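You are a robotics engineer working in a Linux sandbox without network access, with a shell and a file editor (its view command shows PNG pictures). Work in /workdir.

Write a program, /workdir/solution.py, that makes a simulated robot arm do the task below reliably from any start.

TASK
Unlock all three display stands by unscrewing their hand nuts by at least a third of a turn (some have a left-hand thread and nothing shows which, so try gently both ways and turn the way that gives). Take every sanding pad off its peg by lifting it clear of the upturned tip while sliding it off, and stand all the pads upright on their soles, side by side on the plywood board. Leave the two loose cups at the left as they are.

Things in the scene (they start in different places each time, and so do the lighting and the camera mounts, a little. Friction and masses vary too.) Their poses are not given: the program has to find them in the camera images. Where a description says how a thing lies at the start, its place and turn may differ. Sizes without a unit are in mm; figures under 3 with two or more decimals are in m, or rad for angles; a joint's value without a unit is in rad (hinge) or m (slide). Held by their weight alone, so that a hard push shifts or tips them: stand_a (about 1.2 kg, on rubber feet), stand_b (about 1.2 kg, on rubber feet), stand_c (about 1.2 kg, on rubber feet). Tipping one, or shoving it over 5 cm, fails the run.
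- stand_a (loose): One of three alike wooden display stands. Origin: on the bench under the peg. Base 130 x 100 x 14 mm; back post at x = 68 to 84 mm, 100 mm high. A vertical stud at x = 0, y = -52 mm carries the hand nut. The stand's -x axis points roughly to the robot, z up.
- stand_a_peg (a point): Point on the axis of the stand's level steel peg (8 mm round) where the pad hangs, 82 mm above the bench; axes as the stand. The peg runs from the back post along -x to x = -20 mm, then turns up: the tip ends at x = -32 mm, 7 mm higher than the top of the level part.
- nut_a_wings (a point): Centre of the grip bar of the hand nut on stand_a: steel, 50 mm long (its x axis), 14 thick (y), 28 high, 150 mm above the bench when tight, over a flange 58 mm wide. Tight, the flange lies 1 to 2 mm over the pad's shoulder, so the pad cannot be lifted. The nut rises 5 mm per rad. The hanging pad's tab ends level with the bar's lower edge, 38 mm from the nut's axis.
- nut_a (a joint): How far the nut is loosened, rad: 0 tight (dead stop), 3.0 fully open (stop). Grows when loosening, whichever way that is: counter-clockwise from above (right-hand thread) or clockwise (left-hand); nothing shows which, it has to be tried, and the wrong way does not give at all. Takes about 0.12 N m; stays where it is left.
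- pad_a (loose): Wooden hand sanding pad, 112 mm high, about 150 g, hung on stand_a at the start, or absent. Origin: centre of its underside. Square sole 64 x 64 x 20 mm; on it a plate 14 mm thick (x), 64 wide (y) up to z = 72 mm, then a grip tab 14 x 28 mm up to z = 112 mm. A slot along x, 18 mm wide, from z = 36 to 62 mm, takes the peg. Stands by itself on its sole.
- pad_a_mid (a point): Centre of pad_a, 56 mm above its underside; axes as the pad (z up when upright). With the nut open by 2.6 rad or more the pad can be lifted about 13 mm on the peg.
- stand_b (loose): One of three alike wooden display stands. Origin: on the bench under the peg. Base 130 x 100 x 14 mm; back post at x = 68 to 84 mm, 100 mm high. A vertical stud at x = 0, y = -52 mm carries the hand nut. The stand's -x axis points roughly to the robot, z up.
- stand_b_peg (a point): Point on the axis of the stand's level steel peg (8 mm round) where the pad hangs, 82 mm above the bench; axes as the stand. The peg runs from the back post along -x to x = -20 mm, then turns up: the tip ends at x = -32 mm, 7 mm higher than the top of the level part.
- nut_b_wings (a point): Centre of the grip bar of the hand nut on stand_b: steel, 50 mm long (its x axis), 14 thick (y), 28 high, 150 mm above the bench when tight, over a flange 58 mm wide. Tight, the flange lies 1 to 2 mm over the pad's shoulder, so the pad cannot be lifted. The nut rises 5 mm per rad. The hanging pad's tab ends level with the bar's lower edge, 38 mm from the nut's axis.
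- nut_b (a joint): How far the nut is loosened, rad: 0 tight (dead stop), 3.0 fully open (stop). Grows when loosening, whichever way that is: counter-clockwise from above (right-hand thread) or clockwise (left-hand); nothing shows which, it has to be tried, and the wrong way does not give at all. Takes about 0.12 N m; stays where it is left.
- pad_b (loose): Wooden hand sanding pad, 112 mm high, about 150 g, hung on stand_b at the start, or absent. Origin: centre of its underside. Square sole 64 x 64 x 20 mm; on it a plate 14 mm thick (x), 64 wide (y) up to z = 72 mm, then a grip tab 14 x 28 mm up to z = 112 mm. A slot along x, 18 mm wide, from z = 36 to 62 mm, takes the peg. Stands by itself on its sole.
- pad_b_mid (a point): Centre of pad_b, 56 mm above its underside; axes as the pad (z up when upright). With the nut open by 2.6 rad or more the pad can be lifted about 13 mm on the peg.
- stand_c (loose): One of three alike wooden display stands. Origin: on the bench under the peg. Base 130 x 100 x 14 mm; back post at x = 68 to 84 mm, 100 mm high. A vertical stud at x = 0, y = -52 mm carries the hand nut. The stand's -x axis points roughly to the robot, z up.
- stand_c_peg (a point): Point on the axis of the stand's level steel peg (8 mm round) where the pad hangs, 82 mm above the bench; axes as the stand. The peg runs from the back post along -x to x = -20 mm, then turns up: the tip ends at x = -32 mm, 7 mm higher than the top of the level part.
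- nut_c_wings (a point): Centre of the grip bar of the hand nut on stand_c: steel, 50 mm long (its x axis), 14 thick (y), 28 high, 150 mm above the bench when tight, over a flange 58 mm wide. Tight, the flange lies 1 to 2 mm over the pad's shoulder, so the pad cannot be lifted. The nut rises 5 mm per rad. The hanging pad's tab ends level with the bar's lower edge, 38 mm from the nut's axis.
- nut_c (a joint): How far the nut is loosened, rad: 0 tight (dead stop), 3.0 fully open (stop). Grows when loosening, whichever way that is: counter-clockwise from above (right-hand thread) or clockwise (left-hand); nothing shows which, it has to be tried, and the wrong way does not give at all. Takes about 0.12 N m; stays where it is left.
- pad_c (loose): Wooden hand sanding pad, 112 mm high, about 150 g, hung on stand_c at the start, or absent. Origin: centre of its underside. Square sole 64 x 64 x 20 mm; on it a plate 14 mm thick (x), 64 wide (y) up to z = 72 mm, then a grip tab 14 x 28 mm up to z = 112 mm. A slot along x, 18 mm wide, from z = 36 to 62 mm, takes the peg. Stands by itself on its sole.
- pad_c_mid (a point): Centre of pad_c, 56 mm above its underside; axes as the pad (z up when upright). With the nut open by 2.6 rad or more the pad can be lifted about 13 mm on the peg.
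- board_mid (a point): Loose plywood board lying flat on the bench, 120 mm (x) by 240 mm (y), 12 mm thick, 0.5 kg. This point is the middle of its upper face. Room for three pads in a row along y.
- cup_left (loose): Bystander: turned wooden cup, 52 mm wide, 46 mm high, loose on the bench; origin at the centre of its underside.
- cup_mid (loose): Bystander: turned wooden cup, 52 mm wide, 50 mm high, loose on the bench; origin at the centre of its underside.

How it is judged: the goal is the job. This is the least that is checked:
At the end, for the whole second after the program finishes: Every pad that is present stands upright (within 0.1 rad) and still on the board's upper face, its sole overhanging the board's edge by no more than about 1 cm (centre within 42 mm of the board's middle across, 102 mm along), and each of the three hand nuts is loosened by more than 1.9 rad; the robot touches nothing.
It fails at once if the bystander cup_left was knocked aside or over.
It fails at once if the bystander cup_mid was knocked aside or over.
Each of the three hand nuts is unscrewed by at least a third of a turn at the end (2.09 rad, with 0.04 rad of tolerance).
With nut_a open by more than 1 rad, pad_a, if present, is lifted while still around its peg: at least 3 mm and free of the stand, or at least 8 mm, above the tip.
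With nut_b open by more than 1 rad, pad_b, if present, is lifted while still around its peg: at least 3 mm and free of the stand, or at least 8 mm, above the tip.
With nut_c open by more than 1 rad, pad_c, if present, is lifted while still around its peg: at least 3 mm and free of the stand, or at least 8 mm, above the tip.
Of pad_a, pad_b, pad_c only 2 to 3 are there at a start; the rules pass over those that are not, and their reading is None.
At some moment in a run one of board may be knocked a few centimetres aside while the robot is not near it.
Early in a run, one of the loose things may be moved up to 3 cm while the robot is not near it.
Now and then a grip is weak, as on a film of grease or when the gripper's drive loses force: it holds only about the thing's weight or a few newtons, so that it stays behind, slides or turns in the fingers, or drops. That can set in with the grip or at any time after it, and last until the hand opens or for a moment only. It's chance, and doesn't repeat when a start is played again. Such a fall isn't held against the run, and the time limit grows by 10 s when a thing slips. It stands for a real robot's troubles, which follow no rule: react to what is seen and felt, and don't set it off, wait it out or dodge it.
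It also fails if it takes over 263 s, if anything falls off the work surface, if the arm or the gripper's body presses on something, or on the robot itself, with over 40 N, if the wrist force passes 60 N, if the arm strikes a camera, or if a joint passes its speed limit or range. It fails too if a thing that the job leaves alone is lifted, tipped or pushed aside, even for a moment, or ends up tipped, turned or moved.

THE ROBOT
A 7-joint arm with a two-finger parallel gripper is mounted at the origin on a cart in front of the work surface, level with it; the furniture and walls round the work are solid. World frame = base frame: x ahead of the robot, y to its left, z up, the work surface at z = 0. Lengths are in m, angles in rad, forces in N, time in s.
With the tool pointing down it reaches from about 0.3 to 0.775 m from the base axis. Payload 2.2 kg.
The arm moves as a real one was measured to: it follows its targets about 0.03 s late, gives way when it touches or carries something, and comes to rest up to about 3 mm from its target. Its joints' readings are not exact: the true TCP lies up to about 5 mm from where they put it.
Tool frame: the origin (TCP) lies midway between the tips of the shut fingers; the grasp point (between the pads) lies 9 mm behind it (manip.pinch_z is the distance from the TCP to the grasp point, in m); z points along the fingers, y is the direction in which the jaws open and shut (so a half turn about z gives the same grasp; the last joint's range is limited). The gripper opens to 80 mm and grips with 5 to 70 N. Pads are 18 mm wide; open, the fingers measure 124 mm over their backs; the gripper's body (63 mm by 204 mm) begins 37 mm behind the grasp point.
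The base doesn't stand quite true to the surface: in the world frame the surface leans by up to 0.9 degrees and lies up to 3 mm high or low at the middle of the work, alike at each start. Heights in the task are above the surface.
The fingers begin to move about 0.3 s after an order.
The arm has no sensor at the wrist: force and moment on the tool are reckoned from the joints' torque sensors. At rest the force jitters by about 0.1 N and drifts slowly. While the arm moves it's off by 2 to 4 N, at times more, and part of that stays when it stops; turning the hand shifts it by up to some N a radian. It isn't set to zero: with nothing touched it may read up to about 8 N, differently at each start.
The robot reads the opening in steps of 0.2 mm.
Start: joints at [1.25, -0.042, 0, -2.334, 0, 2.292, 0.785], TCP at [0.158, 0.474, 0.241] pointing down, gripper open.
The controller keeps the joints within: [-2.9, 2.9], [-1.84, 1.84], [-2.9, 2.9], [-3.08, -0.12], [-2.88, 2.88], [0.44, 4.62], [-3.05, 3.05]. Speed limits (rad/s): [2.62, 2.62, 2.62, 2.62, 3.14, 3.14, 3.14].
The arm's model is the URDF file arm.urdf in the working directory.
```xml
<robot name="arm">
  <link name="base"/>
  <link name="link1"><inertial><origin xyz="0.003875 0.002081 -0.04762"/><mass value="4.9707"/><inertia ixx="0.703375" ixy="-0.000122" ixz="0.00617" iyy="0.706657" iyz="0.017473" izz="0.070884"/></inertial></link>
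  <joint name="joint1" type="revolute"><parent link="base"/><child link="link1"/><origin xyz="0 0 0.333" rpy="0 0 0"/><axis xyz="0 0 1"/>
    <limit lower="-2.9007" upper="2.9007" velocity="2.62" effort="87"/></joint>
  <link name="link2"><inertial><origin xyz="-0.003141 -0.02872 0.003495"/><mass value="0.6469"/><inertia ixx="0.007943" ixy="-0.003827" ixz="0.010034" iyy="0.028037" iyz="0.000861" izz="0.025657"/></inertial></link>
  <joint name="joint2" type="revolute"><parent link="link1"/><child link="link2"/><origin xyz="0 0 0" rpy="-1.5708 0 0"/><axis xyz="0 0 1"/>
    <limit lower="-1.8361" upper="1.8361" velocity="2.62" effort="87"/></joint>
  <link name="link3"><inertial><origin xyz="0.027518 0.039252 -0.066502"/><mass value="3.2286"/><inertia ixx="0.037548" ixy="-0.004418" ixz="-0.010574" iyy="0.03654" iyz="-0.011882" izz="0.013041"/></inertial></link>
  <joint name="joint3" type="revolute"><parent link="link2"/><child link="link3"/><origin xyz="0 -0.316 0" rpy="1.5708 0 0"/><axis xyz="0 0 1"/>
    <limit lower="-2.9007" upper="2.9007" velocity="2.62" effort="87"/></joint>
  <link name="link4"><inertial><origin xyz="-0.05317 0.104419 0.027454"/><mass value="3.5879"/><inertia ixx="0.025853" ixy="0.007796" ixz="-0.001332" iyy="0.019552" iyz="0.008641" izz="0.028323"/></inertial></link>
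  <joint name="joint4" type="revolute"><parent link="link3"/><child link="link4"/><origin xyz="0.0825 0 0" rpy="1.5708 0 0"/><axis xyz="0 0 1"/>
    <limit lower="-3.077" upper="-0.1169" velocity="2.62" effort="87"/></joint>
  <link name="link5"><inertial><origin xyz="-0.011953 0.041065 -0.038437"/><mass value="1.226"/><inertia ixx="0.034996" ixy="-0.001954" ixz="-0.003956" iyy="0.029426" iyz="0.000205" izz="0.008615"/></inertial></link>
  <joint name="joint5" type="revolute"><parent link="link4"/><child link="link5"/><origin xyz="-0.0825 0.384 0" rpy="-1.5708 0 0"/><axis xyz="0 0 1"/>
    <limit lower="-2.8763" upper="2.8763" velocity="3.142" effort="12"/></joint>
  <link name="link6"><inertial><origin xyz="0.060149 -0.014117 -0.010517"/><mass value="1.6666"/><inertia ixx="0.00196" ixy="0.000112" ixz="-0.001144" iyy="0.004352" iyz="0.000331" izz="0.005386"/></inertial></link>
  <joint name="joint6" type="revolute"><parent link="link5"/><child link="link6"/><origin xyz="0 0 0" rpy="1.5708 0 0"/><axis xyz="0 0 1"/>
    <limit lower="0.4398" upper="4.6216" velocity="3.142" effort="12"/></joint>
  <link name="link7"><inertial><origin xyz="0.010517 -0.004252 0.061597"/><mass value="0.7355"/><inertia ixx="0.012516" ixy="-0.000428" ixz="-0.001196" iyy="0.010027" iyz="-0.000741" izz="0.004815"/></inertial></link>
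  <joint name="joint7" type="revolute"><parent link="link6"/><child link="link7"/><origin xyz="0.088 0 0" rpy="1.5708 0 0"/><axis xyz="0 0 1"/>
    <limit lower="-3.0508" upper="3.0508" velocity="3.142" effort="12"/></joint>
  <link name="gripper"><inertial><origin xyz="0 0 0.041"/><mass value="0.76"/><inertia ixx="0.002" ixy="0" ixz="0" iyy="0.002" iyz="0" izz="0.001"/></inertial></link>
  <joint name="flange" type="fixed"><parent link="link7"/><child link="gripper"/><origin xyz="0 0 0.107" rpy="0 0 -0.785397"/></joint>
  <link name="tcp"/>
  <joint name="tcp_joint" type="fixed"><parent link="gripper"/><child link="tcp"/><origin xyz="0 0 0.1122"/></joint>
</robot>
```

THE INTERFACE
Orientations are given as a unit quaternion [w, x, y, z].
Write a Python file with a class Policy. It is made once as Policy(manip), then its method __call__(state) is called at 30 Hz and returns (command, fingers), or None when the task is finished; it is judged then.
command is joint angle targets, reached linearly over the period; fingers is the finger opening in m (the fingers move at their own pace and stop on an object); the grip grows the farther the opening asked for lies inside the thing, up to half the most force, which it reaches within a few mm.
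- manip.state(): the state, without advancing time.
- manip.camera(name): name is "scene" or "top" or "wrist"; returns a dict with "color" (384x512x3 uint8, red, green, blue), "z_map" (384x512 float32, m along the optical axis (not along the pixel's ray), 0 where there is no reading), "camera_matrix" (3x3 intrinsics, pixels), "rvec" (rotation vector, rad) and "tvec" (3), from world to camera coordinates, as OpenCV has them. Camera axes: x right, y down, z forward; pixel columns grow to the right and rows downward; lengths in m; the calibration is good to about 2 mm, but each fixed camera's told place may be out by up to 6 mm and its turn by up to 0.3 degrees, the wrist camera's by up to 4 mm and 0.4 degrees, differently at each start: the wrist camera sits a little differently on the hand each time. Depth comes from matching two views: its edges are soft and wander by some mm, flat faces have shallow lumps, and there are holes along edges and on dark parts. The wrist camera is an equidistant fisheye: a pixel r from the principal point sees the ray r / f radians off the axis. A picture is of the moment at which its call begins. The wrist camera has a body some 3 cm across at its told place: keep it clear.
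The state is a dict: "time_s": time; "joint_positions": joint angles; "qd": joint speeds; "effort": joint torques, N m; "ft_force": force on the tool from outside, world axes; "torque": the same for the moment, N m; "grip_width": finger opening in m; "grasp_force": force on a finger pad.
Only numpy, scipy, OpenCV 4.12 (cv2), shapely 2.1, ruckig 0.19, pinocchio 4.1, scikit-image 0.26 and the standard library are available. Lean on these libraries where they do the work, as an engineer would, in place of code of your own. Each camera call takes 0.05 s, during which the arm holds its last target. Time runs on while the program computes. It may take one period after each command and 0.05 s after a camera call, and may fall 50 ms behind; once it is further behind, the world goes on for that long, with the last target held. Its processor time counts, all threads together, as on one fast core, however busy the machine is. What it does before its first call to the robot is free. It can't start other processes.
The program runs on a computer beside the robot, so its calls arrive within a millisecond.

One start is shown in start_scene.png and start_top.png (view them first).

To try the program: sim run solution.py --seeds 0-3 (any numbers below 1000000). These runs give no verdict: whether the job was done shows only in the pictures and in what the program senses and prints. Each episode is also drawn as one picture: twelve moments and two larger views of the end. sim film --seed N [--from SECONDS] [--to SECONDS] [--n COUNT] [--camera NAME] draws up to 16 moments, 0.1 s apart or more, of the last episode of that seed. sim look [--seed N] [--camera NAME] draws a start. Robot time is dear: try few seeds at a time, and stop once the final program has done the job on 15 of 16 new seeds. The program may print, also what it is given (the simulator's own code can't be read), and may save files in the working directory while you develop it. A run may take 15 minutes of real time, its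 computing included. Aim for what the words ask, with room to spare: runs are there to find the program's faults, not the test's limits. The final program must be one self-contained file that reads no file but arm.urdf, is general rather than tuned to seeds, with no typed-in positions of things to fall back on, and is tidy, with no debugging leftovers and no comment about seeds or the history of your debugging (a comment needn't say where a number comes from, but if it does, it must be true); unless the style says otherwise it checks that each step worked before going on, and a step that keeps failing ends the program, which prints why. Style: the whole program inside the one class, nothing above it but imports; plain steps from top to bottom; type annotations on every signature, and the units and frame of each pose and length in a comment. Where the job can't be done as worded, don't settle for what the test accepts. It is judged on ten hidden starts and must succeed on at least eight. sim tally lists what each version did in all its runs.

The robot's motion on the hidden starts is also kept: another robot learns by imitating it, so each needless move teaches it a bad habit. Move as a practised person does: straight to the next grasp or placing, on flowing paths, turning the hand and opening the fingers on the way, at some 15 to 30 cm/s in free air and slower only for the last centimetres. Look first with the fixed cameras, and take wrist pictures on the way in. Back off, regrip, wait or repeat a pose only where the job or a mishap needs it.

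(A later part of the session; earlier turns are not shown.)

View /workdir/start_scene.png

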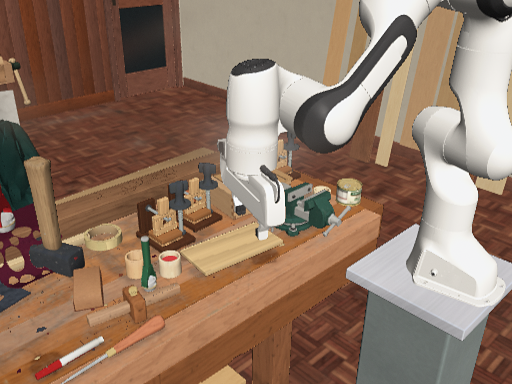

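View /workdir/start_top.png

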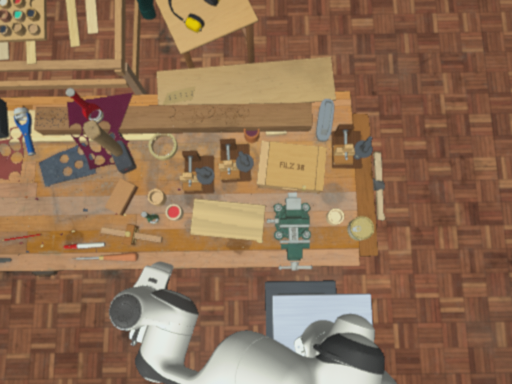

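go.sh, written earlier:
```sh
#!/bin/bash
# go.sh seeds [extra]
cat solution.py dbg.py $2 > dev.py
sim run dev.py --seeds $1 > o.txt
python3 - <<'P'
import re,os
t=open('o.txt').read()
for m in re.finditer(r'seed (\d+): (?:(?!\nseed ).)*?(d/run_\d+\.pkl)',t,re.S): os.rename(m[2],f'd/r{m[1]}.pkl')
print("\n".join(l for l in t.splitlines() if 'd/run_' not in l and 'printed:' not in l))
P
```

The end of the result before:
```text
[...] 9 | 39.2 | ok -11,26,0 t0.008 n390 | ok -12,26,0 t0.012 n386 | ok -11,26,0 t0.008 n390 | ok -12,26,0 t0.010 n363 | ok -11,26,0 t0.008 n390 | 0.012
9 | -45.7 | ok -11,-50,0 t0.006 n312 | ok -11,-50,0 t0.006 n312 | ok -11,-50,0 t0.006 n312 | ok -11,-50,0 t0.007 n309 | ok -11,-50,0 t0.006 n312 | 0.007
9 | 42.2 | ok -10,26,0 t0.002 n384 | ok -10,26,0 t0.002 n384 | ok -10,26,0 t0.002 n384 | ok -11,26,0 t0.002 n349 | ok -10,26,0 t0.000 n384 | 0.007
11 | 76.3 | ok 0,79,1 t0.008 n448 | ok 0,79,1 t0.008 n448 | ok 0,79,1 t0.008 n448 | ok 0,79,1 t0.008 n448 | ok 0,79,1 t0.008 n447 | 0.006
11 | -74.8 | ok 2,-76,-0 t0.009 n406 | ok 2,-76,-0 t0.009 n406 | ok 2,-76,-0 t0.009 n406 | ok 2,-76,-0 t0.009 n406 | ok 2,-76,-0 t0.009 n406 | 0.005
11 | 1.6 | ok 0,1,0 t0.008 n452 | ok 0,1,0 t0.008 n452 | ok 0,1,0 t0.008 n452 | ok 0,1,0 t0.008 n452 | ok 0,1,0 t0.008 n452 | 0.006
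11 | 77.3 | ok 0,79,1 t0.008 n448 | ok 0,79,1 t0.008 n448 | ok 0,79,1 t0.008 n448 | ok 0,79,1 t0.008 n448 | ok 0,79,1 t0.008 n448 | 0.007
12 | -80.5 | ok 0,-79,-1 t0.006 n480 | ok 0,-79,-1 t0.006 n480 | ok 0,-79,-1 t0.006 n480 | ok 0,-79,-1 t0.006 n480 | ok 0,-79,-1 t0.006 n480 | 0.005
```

```bash
cd /workdir && python3 lg.py 9 | tail -32; python3 lg.py 13 | tail -3
```

```text
 14.50 opening 2.03 seen 2.04 nut [ 597.5941 -143.7395  172.9021]
 16.75 nut [ 599.6906 -141.6012  173.289 ] 0.694
 16.75 opening 2.03 seen 2.12 nut [ 599.6906 -141.6012  173.289 ]
 18.97 turn -0.77 min pull -0.23 tool err (1.5+0.1j)
 19.40 opening 2.8 seen 2.82 nut [ 599.89   -142.1356  176.7987]
 20.88 stand [594.4 -90.4  -1.2] rpy[ 0.    -0.     0.106] pad [ 4.3  2.  24.5] rpy[ 0. -0.  0.]
 22.33 board wrist False
 22.33 board top [356.3 317.3  11. ] rpy[ 0.     0.    -0.073]
 22.92 held change [ 0.  -2.8 -0.2] rpy[-0.007  0.     0.   ] world [598.7 -91.9  36.9] rpy[-0.01  -0.     0.106] 420
 23.20 board wrist False
 26.57 board wrist [348.7 316.5  10.1] rpy[ 0.     0.    -0.083]
 26.57 held change [-0.  -0.2 -0. ] rpy[-0.001  0.    -0.   ] world [352.3 277.1  44.8] rpy[-0.002  0.005 -0.074] 430
 27.62 on board [ -2.7 -39.5  -0.4] rpy[-0.001  0.007 -0.044] 538
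 29.17 nut [544.8339 377.1475 163.8477] 0.526
 29.17 opening 0.0 seen 0.0 nut [544.8339 377.1475 163.8477]
 31.52 stand turn 0.0
 31.52 way -1 second wrong angle -0.034 T right 0.19 T wrong -0.51 press 5.0 10.8
 33.20 turn -2.14 min pull -0.14 tool err (1.1+0.1j)
 33.63 opening 2.14 seen 2.06 nut [544.3922 376.2431 174.155 ]
 35.88 nut [542.8848 378.1194 174.526 ] 1.532
 35.88 opening 2.14 seen 2.14 nut [542.8848 378.1194 174.526 ]
 38.00 turn -0.66 min pull -0.23 tool err (1.3+0.3j)
 38.43 opening 2.8 seen 2.73 nut [543.2999 378.0459 177.4922]
 39.52 stand [540.9 430.   -0.5] rpy[ 0.    -0.     0.047] pad [ 2.9 -1.5 24.7] rpy[ 0. -0.  0.]
 40.93 board wrist [347.1 315.1  11.1] rpy[ 0.     0.    -0.073]
 41.47 held change [-0.  -0.9 -0.2] rpy[-0.  0. -0.] world [544.1 427.2  37.3] rpy[-0.001 -0.001  0.047] 427
 41.72 board wrist [345.7 316.7  10.9] rpy[ 0.     0.    -0.083]
 43.25 board wrist [349.1 314.9  10. ] rpy[ 0.     0.    -0.077]
 43.25 held change [-0.   0.1 -0. ] rpy[ 0.003  0.    -0.   ] world [351.1 355.9  43.4] rpy[-0.001  0.001 -0.079] 427
 44.27 on board [ 0.4 39.2 -0.2] rpy[-0.     0.008 -0.009] 480
 45.22 on board [ -8.4 -45.7   0.2] rpy[-0.001  0.007 -0.08 ] 285
 45.22 on board [-4.3 42.2  0.4] rpy[-0.001  0.008 -0.042] 335
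 56.80 board wrist [350.2 295.4  10.5] rpy[ 0.     0.    -0.117]
 56.80 fallen False
 56.80 cpu 0.679
```

```bash
cd /workdir && python3 - <<'E'
from ed import *
rep("""        pad, seen = self._fit(self.PAD, place, self._cloud("wrist"), range(6))
        if seen < 60 or not self._stands_on_board(pad):
""","""        pad = self._see_placed_pad(place, self._cloud("wrist"))
        if pad is None:
""")
rep("""            for index, pose in enumerate(self.placed):
                pad, seen = self._fit(self.PAD, self.board * pose, cloud, (0, 1, 2, 5))
                if seen < 120 or not self._stands_on_board(pad):
                    break
            else:
                return
            along = self.placed.pop(index).translation[1]
            yield from self._deliver(None, along, pad.translation)
""","""            upset = [self._see_placed_pad(self.board * pose, cloud) is None for pose in self.placed]
            if not any(upset):
                return
            place = self.placed.pop(upset.index(True)).translation  # m, board frame
            yield from self._deliver(None, place[1], self.board.act(place))
""")
E
awk 'length>110' solution.py; ./go.sh 207; python3 su.py 207; python3 lg.py 207 | grep -E "board"; ./go.sh 103; python3 su.py 103;  ./go.sh 26; python3 su.py 26; python3 lg.py 26 | grep board
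```

```text
seed 207: ran (49.7 s, 0.12 s of it while the program computed)
  peaks (forces smoothed over 0.04 s; joint_speed as a share of its limit): {'wrist_N': 12.41, 'joint_speed': 0.74}
    Done: three nuts open, 3 pads upright on the board.
seed 207 drawn, picture: /workdir/pics/film_88_207.png
1 run
--- 207
  5.72 way -1 dz 0.4 second wrong angle -0.104 T right 0.42 T wrong -0.32 press 5.0 9.5
  7.78 turn -2.79 min pull 0.26 tool err (0.3+0.7j)
 21.27 way -1 dz 0.38 second wrong angle -0.034 T right 0.18 T wrong -0.54 press 5.0 13.1
 22.43 turn -1.33 min pull -0.11 tool err (1.2+0j)
 27.77 turn -1.47 min pull -0.25 tool err (0.6+0.2j)
 37.77 way 1 dz 0.34 first wrong angle 0.0 T right 0.2 T wrong -0.08 press 5.0 11.4
 39.77 turn 2.8 min pull -0.04 tool err (0.6-0.1j)
 48.35 on board [ -9.8 -70.5   0.1] rpy[ 0.     0.003 -0.044] 509
 48.35 on board [-9.6 11.6 -0.1] rpy[ 0.002  0.007 -0.008] 341
 48.35 on board [-9.8 86.3 -0. ] rpy[ 0.004  0.006 -0.001] 401
  0.00 board top [387.9 270.7  12.1] rpy[ 0.     0.    -0.013]
 12.28 board wrist False
 12.28 board top [386.4 271.3   9.9] rpy[ 0.    0.   -0.04]
 13.08 board wrist False
 16.08 board wrist [390.9 269.9   9.7] rpy[ 0.     0.    -0.029]
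 17.10 on board [ -9.9 -65.3   0. ] rpy[-0.001  0.01  -0.013] 490
 31.10 board wrist [388.1 277.5  11.2] rpy[ 0.     0.    -0.029]
 31.85 board wrist [389.6 277.4  11.1] rpy[ 0.     0.    -0.029]
 33.18 board wrist [391.1 275.9   9.7] rpy[ 0.     0.    -0.029]
 34.20 on board [-9.6 10.8 -0. ] rpy[-0.001  0.001 -0.013] 444
 43.53 board wrist [388.1 276.   11.2] rpy[ 0.     0.    -0.019]
 44.28 board wrist [388.1 276.5  11.2] rpy[ 0.     0.    -0.026]
 46.35 board wrist [390.5 275.   10. ] rpy[ 0.     0.    -0.026]
 47.40 on board [-9.4 86.7 -0.3] rpy[ 0.001  0.006 -0.009] 461
 48.35 board wrist [389.  275.   10.1] rpy[ 0.     0.    -0.026]
 48.35 on board [ -9.8 -70.5   0.1] rpy[ 0.     0.003 -0.044] 509
 48.35 on board [-9.6 11.6 -0.1] rpy[ 0.002  0.007 -0.008] 341
 48.35 on board [-9.8 86.3 -0. ] rpy[ 0.004  0.006 -0.001] 401
seed 103: ran (38.03 s, 0.12 s of it while the program computed)
  peaks (forces smoothed over 0.04 s; joint_speed as a share of its limit): {'wrist_N': 12.0, 'joint_speed': 0.64}
    Done: three nuts open, 2 pads upright on the board.
seed 103 drawn, picture: /workdir/pics/film_89_103.png
1 run
--- 103
  4.57 way 1 dz 0.36 second wrong angle -0.054 T right 0.29 T wrong -0.49 press 5.0 11.5
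  6.43 turn 2.5 min pull 0.06 tool err (0.8+0j)
 11.33 way -1 dz 0.33 first wrong angle -0.0 T right 0.19 T wrong -0.11 press 5.0 13.0
 13.33 turn -2.8 min pull -0.12 tool err (0.7+0.3j)
 26.68 way -1 dz 0.34 first wrong angle -0.0 T right 0.23 T wrong -0.09 press 5.0 10.9
 28.68 turn -2.8 min pull -0.16 tool err (1.5+0.4j)
 36.63 cpu 0.065 
 36.63 on board [ -0.9 -69.2   0.1] rpy[-0.004 -0.006  0.089] 339
 36.63 on board [ 1.6 38.4 -0.2] rpy[-0.007  0.009 -0.013] 356
seed 26: ran (47.42 s)
  peaks (forces smoothed over 0.04 s; joint_speed as a share of its limit): {'wrist_N': 12.59, 'joint_speed': 0.71}
    Done: three nuts open, 3 pads upright on the board.
seed 26 drawn, picture: /workdir/pics/film_90_26.png
1 run
--- 26
  5.60 way 1 dz 0.43 second wrong angle -0.024 T right 0.26 T wrong -0.46 press 5.0 11.9
  7.40 turn 2.46 min pull -0.09 tool err (0.8+0.5j)
 19.48 way -1 dz 0.32 first wrong angle -0.0 T right 0.31 T wrong 0.01 press 5.0 12.2
 21.48 turn -2.8 min pull -0.13 tool err (1.8+0.5j)
 31.92 way -1 dz 0.33 second wrong angle -0.104 T right 0.47 T wrong -0.35 press 5.0 10.3
 33.48 turn -1.98 min pull 0.13 tool err (0.6+1.2j)
 38.42 turn -0.82 min pull -0.22 tool err (0.8+0.1j)
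 46.07 on board [ -2.8 -81.5   0.6] rpy[-0.01  -0.008 -0.   ] 434
 46.07 on board [-22.2  -1.   -0. ] rpy[-0.004 -0.005 -0.017] 489
 46.07 on board [-21.1  78.6  -0.3] rpy[-0.016 -0.002  1.556] 359
  0.00 board top [400.9 276.3  11.9] rpy[ 0.    0.   -0.08]
 11.13 board wrist False
 11.13 board top [402.5 277.7   3.4] rpy[ 0.     0.    -0.074]
 11.97 board wrist False
 14.97 board wrist [407.1 278.9   8.9] rpy[ 0.     0.    -0.064]
 15.92 on board [ -2.  -79.1   0.6] rpy[-0.01  -0.005 -0.019] 430
 24.82 board wrist [429.4 276.2  10.6] rpy[ 0.     0.    -0.098]
 25.57 board wrist [427.9 276.4  10.8] rpy[ 0.     0.    -0.098]
 26.83 board wrist [432.4 276.    9.4] rpy[ 0.     0.    -0.098]
 27.85 on board [-19.   -0.2   0.3] rpy[-0.002 -0.    -0.01 ] 464
 41.35 board wrist [427.8 274.9  10.9] rpy[ 0.     0.    -0.098]
 42.07 board wrist [428.2 276.4  11.1] rpy[ 0.    0.   -0.09]
 44.10 board wrist [432.6 275.5   9.7] rpy[ 0.     0.    -0.096]
 45.12 on board [-20.1  78.9   0.1] rpy[-0.01  -0.004  1.567] 463
 46.07 board wrist [434.1 275.3   9.7] rpy[ 0.     0.    -0.096]
 46.07 on board [ -2.8 -81.5   0.6] rpy[-0.01  -0.008 -0.   ] 434
 46.07 on board [-22.2  -1.   -0. ] rpy[-0.004 -0.005 -0.017] 489
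 46.07 on board [-21.1  78.6  -0.3] rpy[-0.016 -0.002  1.556] 359
```

```bash
cd /workdir && python3 lg.py 103 | grep -E "board|held"
```

View /workdir/pics/film_89_103.png

```text
  0.00 board top [375.8 297.2  11.9] rpy[ 0.    0.   -0.12]
 17.80 board wrist False
 17.80 board top [374.3 298.   12.3] rpy[ 0.    0.   -0.08]
 18.38 held change [ 0.  -2.3 -0.2] rpy[-0.005  0.     0.   ] world [594.3 -83.5  36.9] rpy[-0.008  0.001  0.114] 451
 18.70 board wrist False
 21.90 board wrist [375.2 291.9  10.2] rpy[ 0.   0.  -0.1]
 21.90 held change [ 0.  -0.3 -0.3] rpy[-0.005  0.    -0.   ] world [369.9 257.6  47.1] rpy[-0.006  0.005 -0.08 ] 358
 22.95 on board [  1.4 -39.4  -0.3] rpy[-0.004  0.003 -0.022] 472
 32.02 board wrist [371.6 290.8  12.2] rpy[ 0.   0.  -0.1]
 32.55 held change [ 0.  -1.3 -0.4] rpy[-0.002  0.    -0.   ] world [561.3 418.6  37.5] rpy[-0.003 -0.001  0.071] 390
 32.83 board wrist [371.1 290.8  11.8] rpy[ 0.     0.    -0.107]
 34.30 board wrist [357.1 336.3  10.4] rpy[ 0.     0.    -0.083]
 34.30 held change [0.  0.1 0.2] rpy[ 0.002  0.    -0.   ] world [377.4 331.2  44.6] rpy[-0.001  0.002 -0.102] 428
 35.68 on board [ 1.5 39.2 -0.5] rpy[-0.006 -0.    -0.012] 456
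 36.63 board wrist [355.6 336.4  10.8] rpy[ 0.     0.    -0.093]
 36.63 on board [ -0.9 -69.2   0.1] rpy[-0.004 -0.006  0.089] 339
 36.63 on board [ 1.6 38.4 -0.2] rpy[-0.007  0.009 -0.013] 356
```

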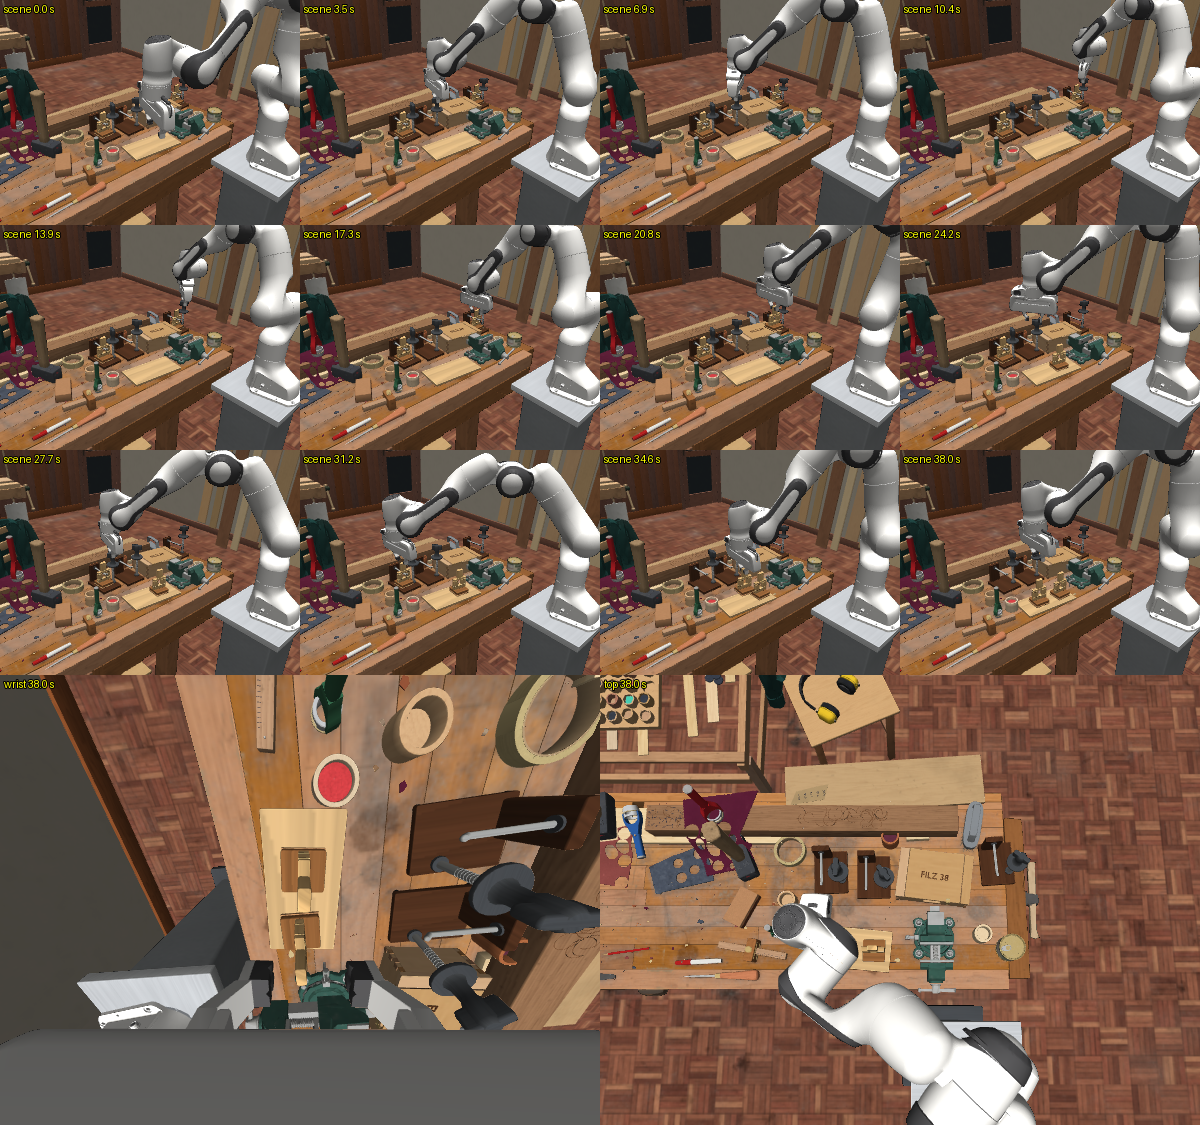

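```bash
cd /workdir && sim film --seed 103 --from 32.7 --to 34.3 --n 16 --camera wrist; python3 lg.py 103 32.5 34.5 2
```

```text
picture: /workdir/pics/part_2_103.png
32.52 [561. 422. 130.] yaw1.642 -0.003 e [ 0.3 -0.5 -0.9] F [0.1 1.4 0.6] Tz+0.21 e7+0.03 w13.8 g35 deliver/unhook/shift/follow
32.63 [561. 422. 130.] yaw1.642 -0.002 e [ 0.  -0.7 -1.6] F [-0.3  0.7 -0. ] Tz+0.13 e7-0.01 w13.8 g35 deliver/unhook/shift/follow
32.70 [560. 422. 130.] yaw1.642 -0.002 e [ 0.9 -0.6 -1.7] F [0.2 1.1 0.4] Tz+0.13 e7+0.01 w13.8 g35 deliver/unhook/shift/follow
32.77 [556. 422. 130.] yaw1.642 -0.002 e [ 3.5 -0.5 -2.1] F [ 1.3  1.3 -0.1] Tz+0.17 e7+0.18 w13.8 g35 deliver/unhook/shift/follow
32.83 [550. 422. 130.] yaw1.642 +0.000 e [ 5.7 -0.4 -2.7] F [ 1.7  1.2 -0.6] Tz+0.16 e7+0.31 w13.8 g35 deliver/unhook/shift/follow
32.90 [544. 421. 130.] yaw1.642 +0.000 e [ 5.6  0.  -2.9] F [ 0.2  1.  -1.4] Tz+0.20 e7+0.36 w13.8 g35 deliver/unhook
32.97 [537. 421. 130.] yaw1.642 +0.001 e [ 4.1  0.6 -2.4] F [-0.1  0.4 -0.2] Tz+0.04 e7+0.13 w13.8 g35 deliver/unhook
33.03 [530. 420. 130.] yaw1.642 +0.001 e [ 2.9  1.1 -1.6] F [0.5 1.  0.7] Tz+0.03 e7+0.12 w13.8 g35 deliver/unhook/follow
33.10 [524. 420. 130.] yaw1.642 +0.000 e [ 2.7  1.  -1.3] F [0.8 1.  0.8] Tz+0.07 e7+0.14 w13.8 g35 deliver/unhook/follow
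33.17 [518. 419. 130.] yaw1.642 +0.000 e [ 2.7  0.5 -1.6] F [0.4 1.3 1.5] Tz+0.17 e7+0.25 w13.8 g35 deliver/unhook/leave_stand/move/follow
33.23 [513. 419. 131.] yaw1.642 +0.000 e [ 2.8  0.1 -2.3] F [0.1 1.9 1.7] Tz+0.27 e7+0.33 w13.8 g35 deliver/unhook/leave_stand/move/follow
33.30 [506. 419. 132.] yaw1.641 +0.000 e [ 4.   0.  -3.3] F [1.4 2.4 0.8] Tz+0.31 e7+0.38 w13.8 g35 deliver/unhook/leave_stand/move/follow
33.37 [498. 418. 134.] yaw1.641 +0.000 e [ 5.4  0.2 -4.1] F [2.2 2.3 1.4] Tz+0.28 e7+0.37 w13.8 g35 deliver/unhook/leave_stand/move/follow
33.43 [491. 418. 136.] yaw1.640 +0.000 e [ 4.9  0.5 -3.9] F [0.1 1.7 1.2] Tz+0.26 e7+0.38 w13.8 g35 deliver/unhook/leave_stand/move/follow
33.50 [484. 418. 138.] yaw1.640 +0.001 e [ 3.   0.7 -2.6] F [1.  0.6 2.1] Tz-0.05 e7-0.01 w13.8 g35 deliver/unhook/leave_stand/move/follow
33.57 [480. 418. 140.] yaw1.639 +0.001 e [ 1.1  0.9 -1.1] F [0.2 0.5 2.2] Tz-0.02 e7+0.03 w13.8 g35 deliver/carry/move/follow
33.63 [475. 416. 141.] yaw1.636 +0.002 e [ 1.   1.5 -0.5] F [0.8 1.6 2.1] Tz+0.08 e7+0.14 w13.8 g35 deliver/carry/move/follow
33.70 [470. 413. 141.] yaw1.629 +0.003 e [ 2.8  2.6 -0.9] F [0.8 2.3 1.7] Tz+0.23 e7+0.33 w13.8 g35 deliver/carry/move/follow
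33.77 [463. 406. 141.] yaw1.616 +0.005 e [ 5.5  4.1 -2.1] F [1.9 2.9 2.3] Tz+0.27 e7+0.32 w13.8 g35 deliver/carry/move/follow
33.83 [452. 398. 140.] yaw1.597 +0.006 e [ 8.2  5.5 -3. ] F [2.1 2.7 0.7] Tz+0.22 e7+0.26 w13.8 g35 deliver/carry/move/follow
33.90 [440. 387. 140.] yaw1.575 +0.007 e [ 9.5  6.4 -3. ] F [3.4 1.9 0.4] Tz+0.07 e7+0.06 w13.8 g35 deliver/carry/move/follow
33.97 [426. 375. 139.] yaw1.550 +0.007 e [ 9.2  6.3 -2.1] F [1.1 1.8 0.6] Tz+0.19 e7+0.19 w13.8 g35 deliver/carry/move/follow
34.03 [411. 363. 139.] yaw1.525 +0.007 e [ 7.6  5.4 -1.2] F [0.3 0.8 1.9] Tz+0.11 e7+0.10 w13.8 g35 deliver/carry/move/follow
34.10 [399. 353. 138.] yaw1.503 +0.006 e [ 5.4  3.9 -0.8] F [0.2 0.6 1.3] Tz+0.11 e7+0.11 w13.8 g35 deliver/carry/move/follow
34.17 [389. 344. 138.] yaw1.485 +0.004 e [ 3.4  2.4 -0.8] F [-0.7 -0.6  2. ] Tz-0.06 e7-0.07 w13.8 g35 deliver/carry/move/follow
34.23 [382. 338. 138.] yaw1.472 +0.003 e [ 1.6  0.8 -1.2] F [0.1 0.3 0.8] Tz+0.08 e7+0.11 w13.8 g35 deliver/carry/move/follow
34.30 [378. 335. 137.] yaw1.465 +0.002 e [ 0.3 -0.4 -1.4] F [1.  0.6 0.9] Tz+0.16 e7+0.20 w13.8 g35 deliver/carry/move/follow
34.42 [376. 334. 137.] yaw1.462 +0.001 e [ 0.  -1.  -1.3] F [1.5 1.5 1.2] Tz+0.19 e7+0.25 w13.8 g35 deliver/set_down/line_up/move/follow
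34.48 [375. 336. 137.] yaw1.463 -0.001 e [ 0.8 -2.6 -1.1] F [1.9 1.  1.1] Tz+0.16 e7+0.21 w13.8 g35 deliver/set_down/line_up/move/follow
```

View /workdir/pics/part_2_103.png

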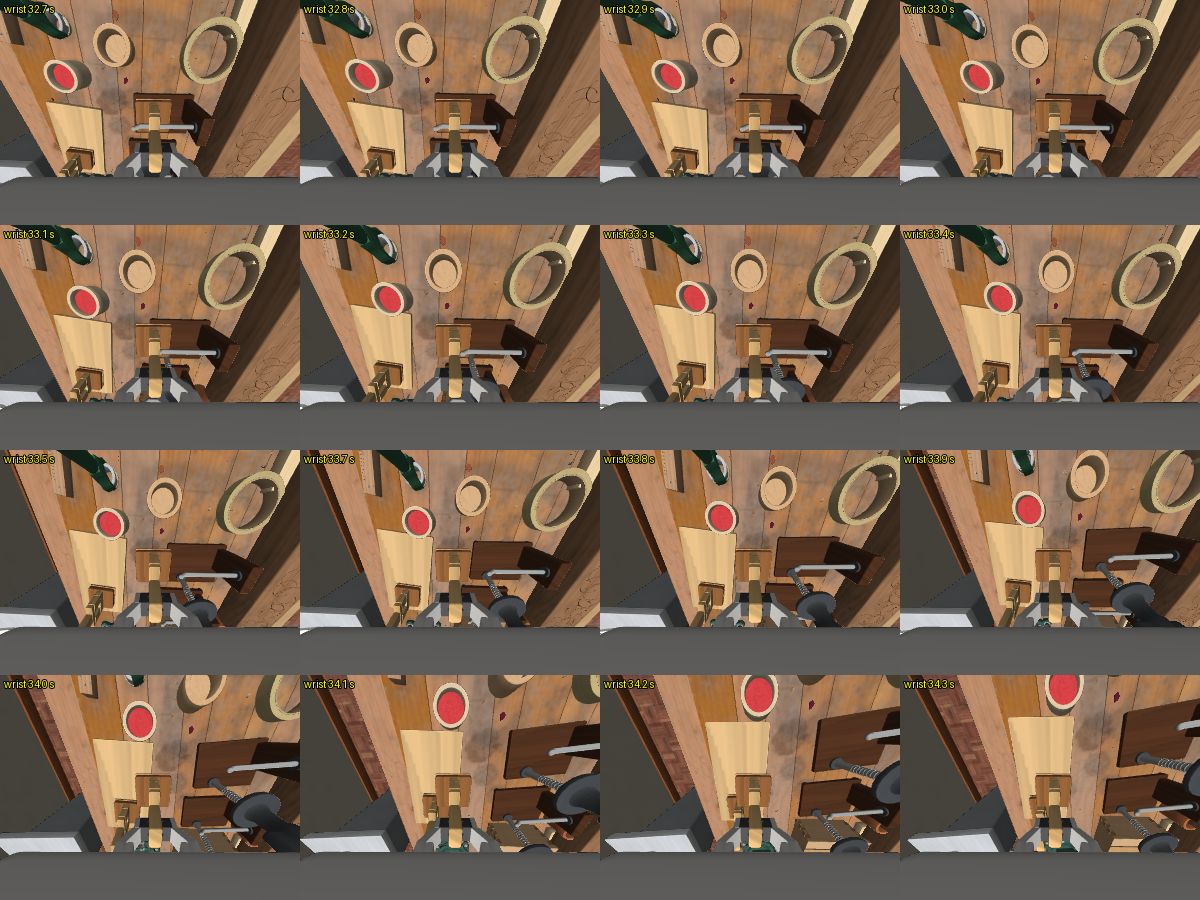

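```bash
cd /workdir && python3 - <<'E'
from ed import *
rep("""        stand.has_pad = False
        return obstacles
""","""        stand.has_pad = False
        if self.placed:  # a knock of the board can bring its pads into the path
            self._see_board(self._cloud("wrist"))
        return obstacles
""")
E
grep -n "_obstacles(\|_known_points(" solution.py
```

```text
227:                    obstacles = self._obstacles(cloud, pad, None)
271:        obstacles = self._obstacles(cloud, pad, stand)
348:        obstacles = np.vstack([obstacles, self._known_points(None)])
765:    def _obstacles(self, cloud: np.ndarray, pad: pin.SE3, own: SimpleNamespace | None) -> np.ndarray:
771:        return np.vstack([self.clutter, seen, self._known_points(own)])
783:    def _known_points(self, own: SimpleNamespace | None) -> np.ndarray:
```

```bash
cd /workdir && python3 - <<'E'
from ed import *
rep("""            self._see_board(self._cloud("wrist"))
        return obstacles
""","""            before, cloud = self.board, self._cloud("wrist")
            self._see_board(cloud)
            if np.linalg.norm(self.board.translation - before.translation) > 0.01:
                obstacles = self._obstacles(cloud, self._tool() * self.held, stand)
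        return obstacles
""")
rep("""        closer = self._cloud("wrist")
        self._see_held_pad(closer)
""","""        self._see_held_pad(self._cloud("wrist"))
""")
rep("""        self._see_board(closer)
""","")
E
./go.sh 103; python3 su.py 103; python3 lg.py 103 | grep -E "board|cpu"
```

```text
seed 103: ran (37.66 s, 0.12 s of it while the program computed)
  peaks (forces smoothed over 0.04 s; joint_speed as a share of its limit): {'wrist_N': 11.99, 'joint_speed': 0.64}
    Done: three nuts open, 2 pads upright on the board.
seed 103 drawn, picture: /workdir/pics/film_91_103.png
1 run
--- 103
  4.58 way 1 dz 0.37 second wrong angle -0.054 T right 0.26 T wrong -0.49 press 5.0 10.9
  6.44 turn 2.5 min pull 0.05 tool err (0.6+0.1j)
 11.34 way -1 dz 0.35 first wrong angle -0.0 T right 0.18 T wrong -0.0 press 5.0 12.8
 13.34 turn -2.8 min pull -0.07 tool err (1+0.4j)
 26.69 way -1 dz 0.32 first wrong angle -0.0 T right 0.23 T wrong -0.14 press 5.0 10.7
 28.69 turn -2.8 min pull -0.19 tool err (1.7+0.4j)
 34.29 cpu 0.069 deliver/set_down/move/follow
 36.26 cpu 0.063 
 36.26 on board [  7.6 -46.4  -0. ] rpy[ 0.003  0.004 -0.027] 291
 36.26 on board [ 1.2 38.9 -0.4] rpy[-0.005  0.006 -0.039] 350
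  0.00 board top [375.8 297.2  11.9] rpy[ 0.    0.   -0.12]
  0.00 cpu 0.202 unscrew/move/follow
 17.81 board wrist False
 17.81 board top [374.3 297.3  12.1] rpy[ 0.    0.   -0.08]
 21.91 board wrist [375.2 291.2  10.2] rpy[ 0.   0.  -0.1]
 22.96 on board [ -1.3 -39.3  -0.5] rpy[-0.008 -0.005 -0.032] 458
 31.99 board wrist [370.5 290.2  12.2] rpy[ 0.    0.   -0.11]
 33.48 board wrist [355.3 338.2  11.3] rpy[ 0.    0.   -0.09]
 34.29 board wrist [356.7 336.6  10.4] rpy[ 0.    0.   -0.09]
 34.29 cpu 0.069 deliver/set_down/move/follow
 35.31 on board [ 1.3 39.6 -0.5] rpy[-0.002 -0.004 -0.016] 475
 36.26 board wrist [355.2 336.7  10.8] rpy[ 0.    0.   -0.09]
 36.26 on board [  7.6 -46.4  -0. ] rpy[ 0.003  0.004 -0.027] 291
 36.26 on board [ 1.2 38.9 -0.4] rpy[-0.005  0.006 -0.039] 350
 36.26 cpu 0.063
```

```bash
cd /workdir && md5sum solution.py && sim run solution.py --seeds 300-303 && sim run solution.py --seeds 304-307
```

```text
940d837590d89bbdf6ae658f6531e5a8  solution.py
seed 300: ran (44.41 s, 0.09 s of it while the program computed)
  peaks (forces smoothed over 0.04 s; joint_speed as a share of its limit): {'wrist_N': 12.08, 'joint_speed': 0.69}
  printed:
    Done: three nuts open, 2 pads upright on the board.
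seed 301: ran (39.58 s, 0.08 s of it while the program computed)
  peaks (forces smoothed over 0.04 s; joint_speed as a share of its limit): {'wrist_N': 12.57, 'joint_speed': 0.7}
  printed:
    Done: three nuts open, 2 pads upright on the board.
seed 302: ran (57.57 s, 0.05 s of it while the program computed)
  peaks (forces smoothed over 0.04 s; joint_speed as a share of its limit): {'wrist_N': 11.39, 'joint_speed': 0.67}
  printed:
    Done: three nuts open, 3 pads upright on the board.
seed 303: ran (54.03 s, 0.14 s of it while the program computed)
  peaks (forces smoothed over 0.04 s; joint_speed as a share of its limit): {'wrist_N': 12.02, 'joint_speed': 0.7}
  printed:
    Trying again at 45.7 s: the grip does not lift the pad firmly.
    Done: three nuts open, 3 pads upright on the board.
seed 300 drawn, picture: /workdir/pics/film_95_300.png
seed 301 drawn, picture: /workdir/pics/film_95_301.png
seed 302 drawn, picture: /workdir/pics/film_95_302.png
seed 303 drawn, picture: /workdir/pics/film_95_303.png
4 run
seed 304: ran (56.38 s, 0.07 s of it while the program computed)
  peaks (forces smoothed over 0.04 s; joint_speed as a share of its limit): {'wrist_N': 11.62, 'joint_speed': 0.74}
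  printed:
    Done: three nuts open, 3 pads upright on the board.
seed 305: ran (52.71 s, 0.06 s of it while the program computed)
  peaks (forces smoothed over 0.04 s; joint_speed as a share of its limit): {'wrist_N': 10.78, 'joint_speed': 0.72}
  printed:
    Done: three nuts open, 3 pads upright on the board.
seed 306: ran (47.83 s, 0.07 s of it while the program computed)
  peaks (forces smoothed over 0.04 s; joint_speed as a share of its limit): {'wrist_N': 12.2, 'joint_speed': 0.71}
  printed:
    Trying again at 12.2 s: the grip does not lift the pad firmly.
    Done: three nuts open, 3 pads upright on the board.
seed 307: ran (41.09 s, 0.07 s of it while the program computed)
  peaks (forces smoothed over 0.04 s; joint_speed as a share of its limit): {'wrist_N': 11.37, 'joint_speed': 0.7}
  printed:
    Done: three nuts open, 2 pads upright on the board.
seed 304 drawn, picture: /workdir/pics/film_99_304.png
seed 305 drawn, picture: /workdir/pics/film_99_305.png
seed 306 drawn, picture: /workdir/pics/film_99_306.png
seed 307 drawn, picture: /workdir/pics/film_99_307.png
4 run
```

```bash
cd /workdir && cat > ends.py <<'E'
import cv2,sys,glob,numpy as np
ims=[]
for s in sys.argv[1:]:
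    im=cv2.imread(sorted(glob.glob(f'pics/film_*_{s}.png'))[-1])
    e=np.hstack([im[675:1030,100:600],cv2.resize(im[790:1010,730:1060],(532,355))]);cv2.putText(e,s,(5,40),0,1,(255,255,255),2);ims.append(e)
cv2.imwrite('a.png',np.vstack([np.hstack(ims[k:k+2]) for k in range(0,len(ims),2)]))
E
python3 ends.py 300 301 302 303 304 305 306 307
```

View /workdir/a.png

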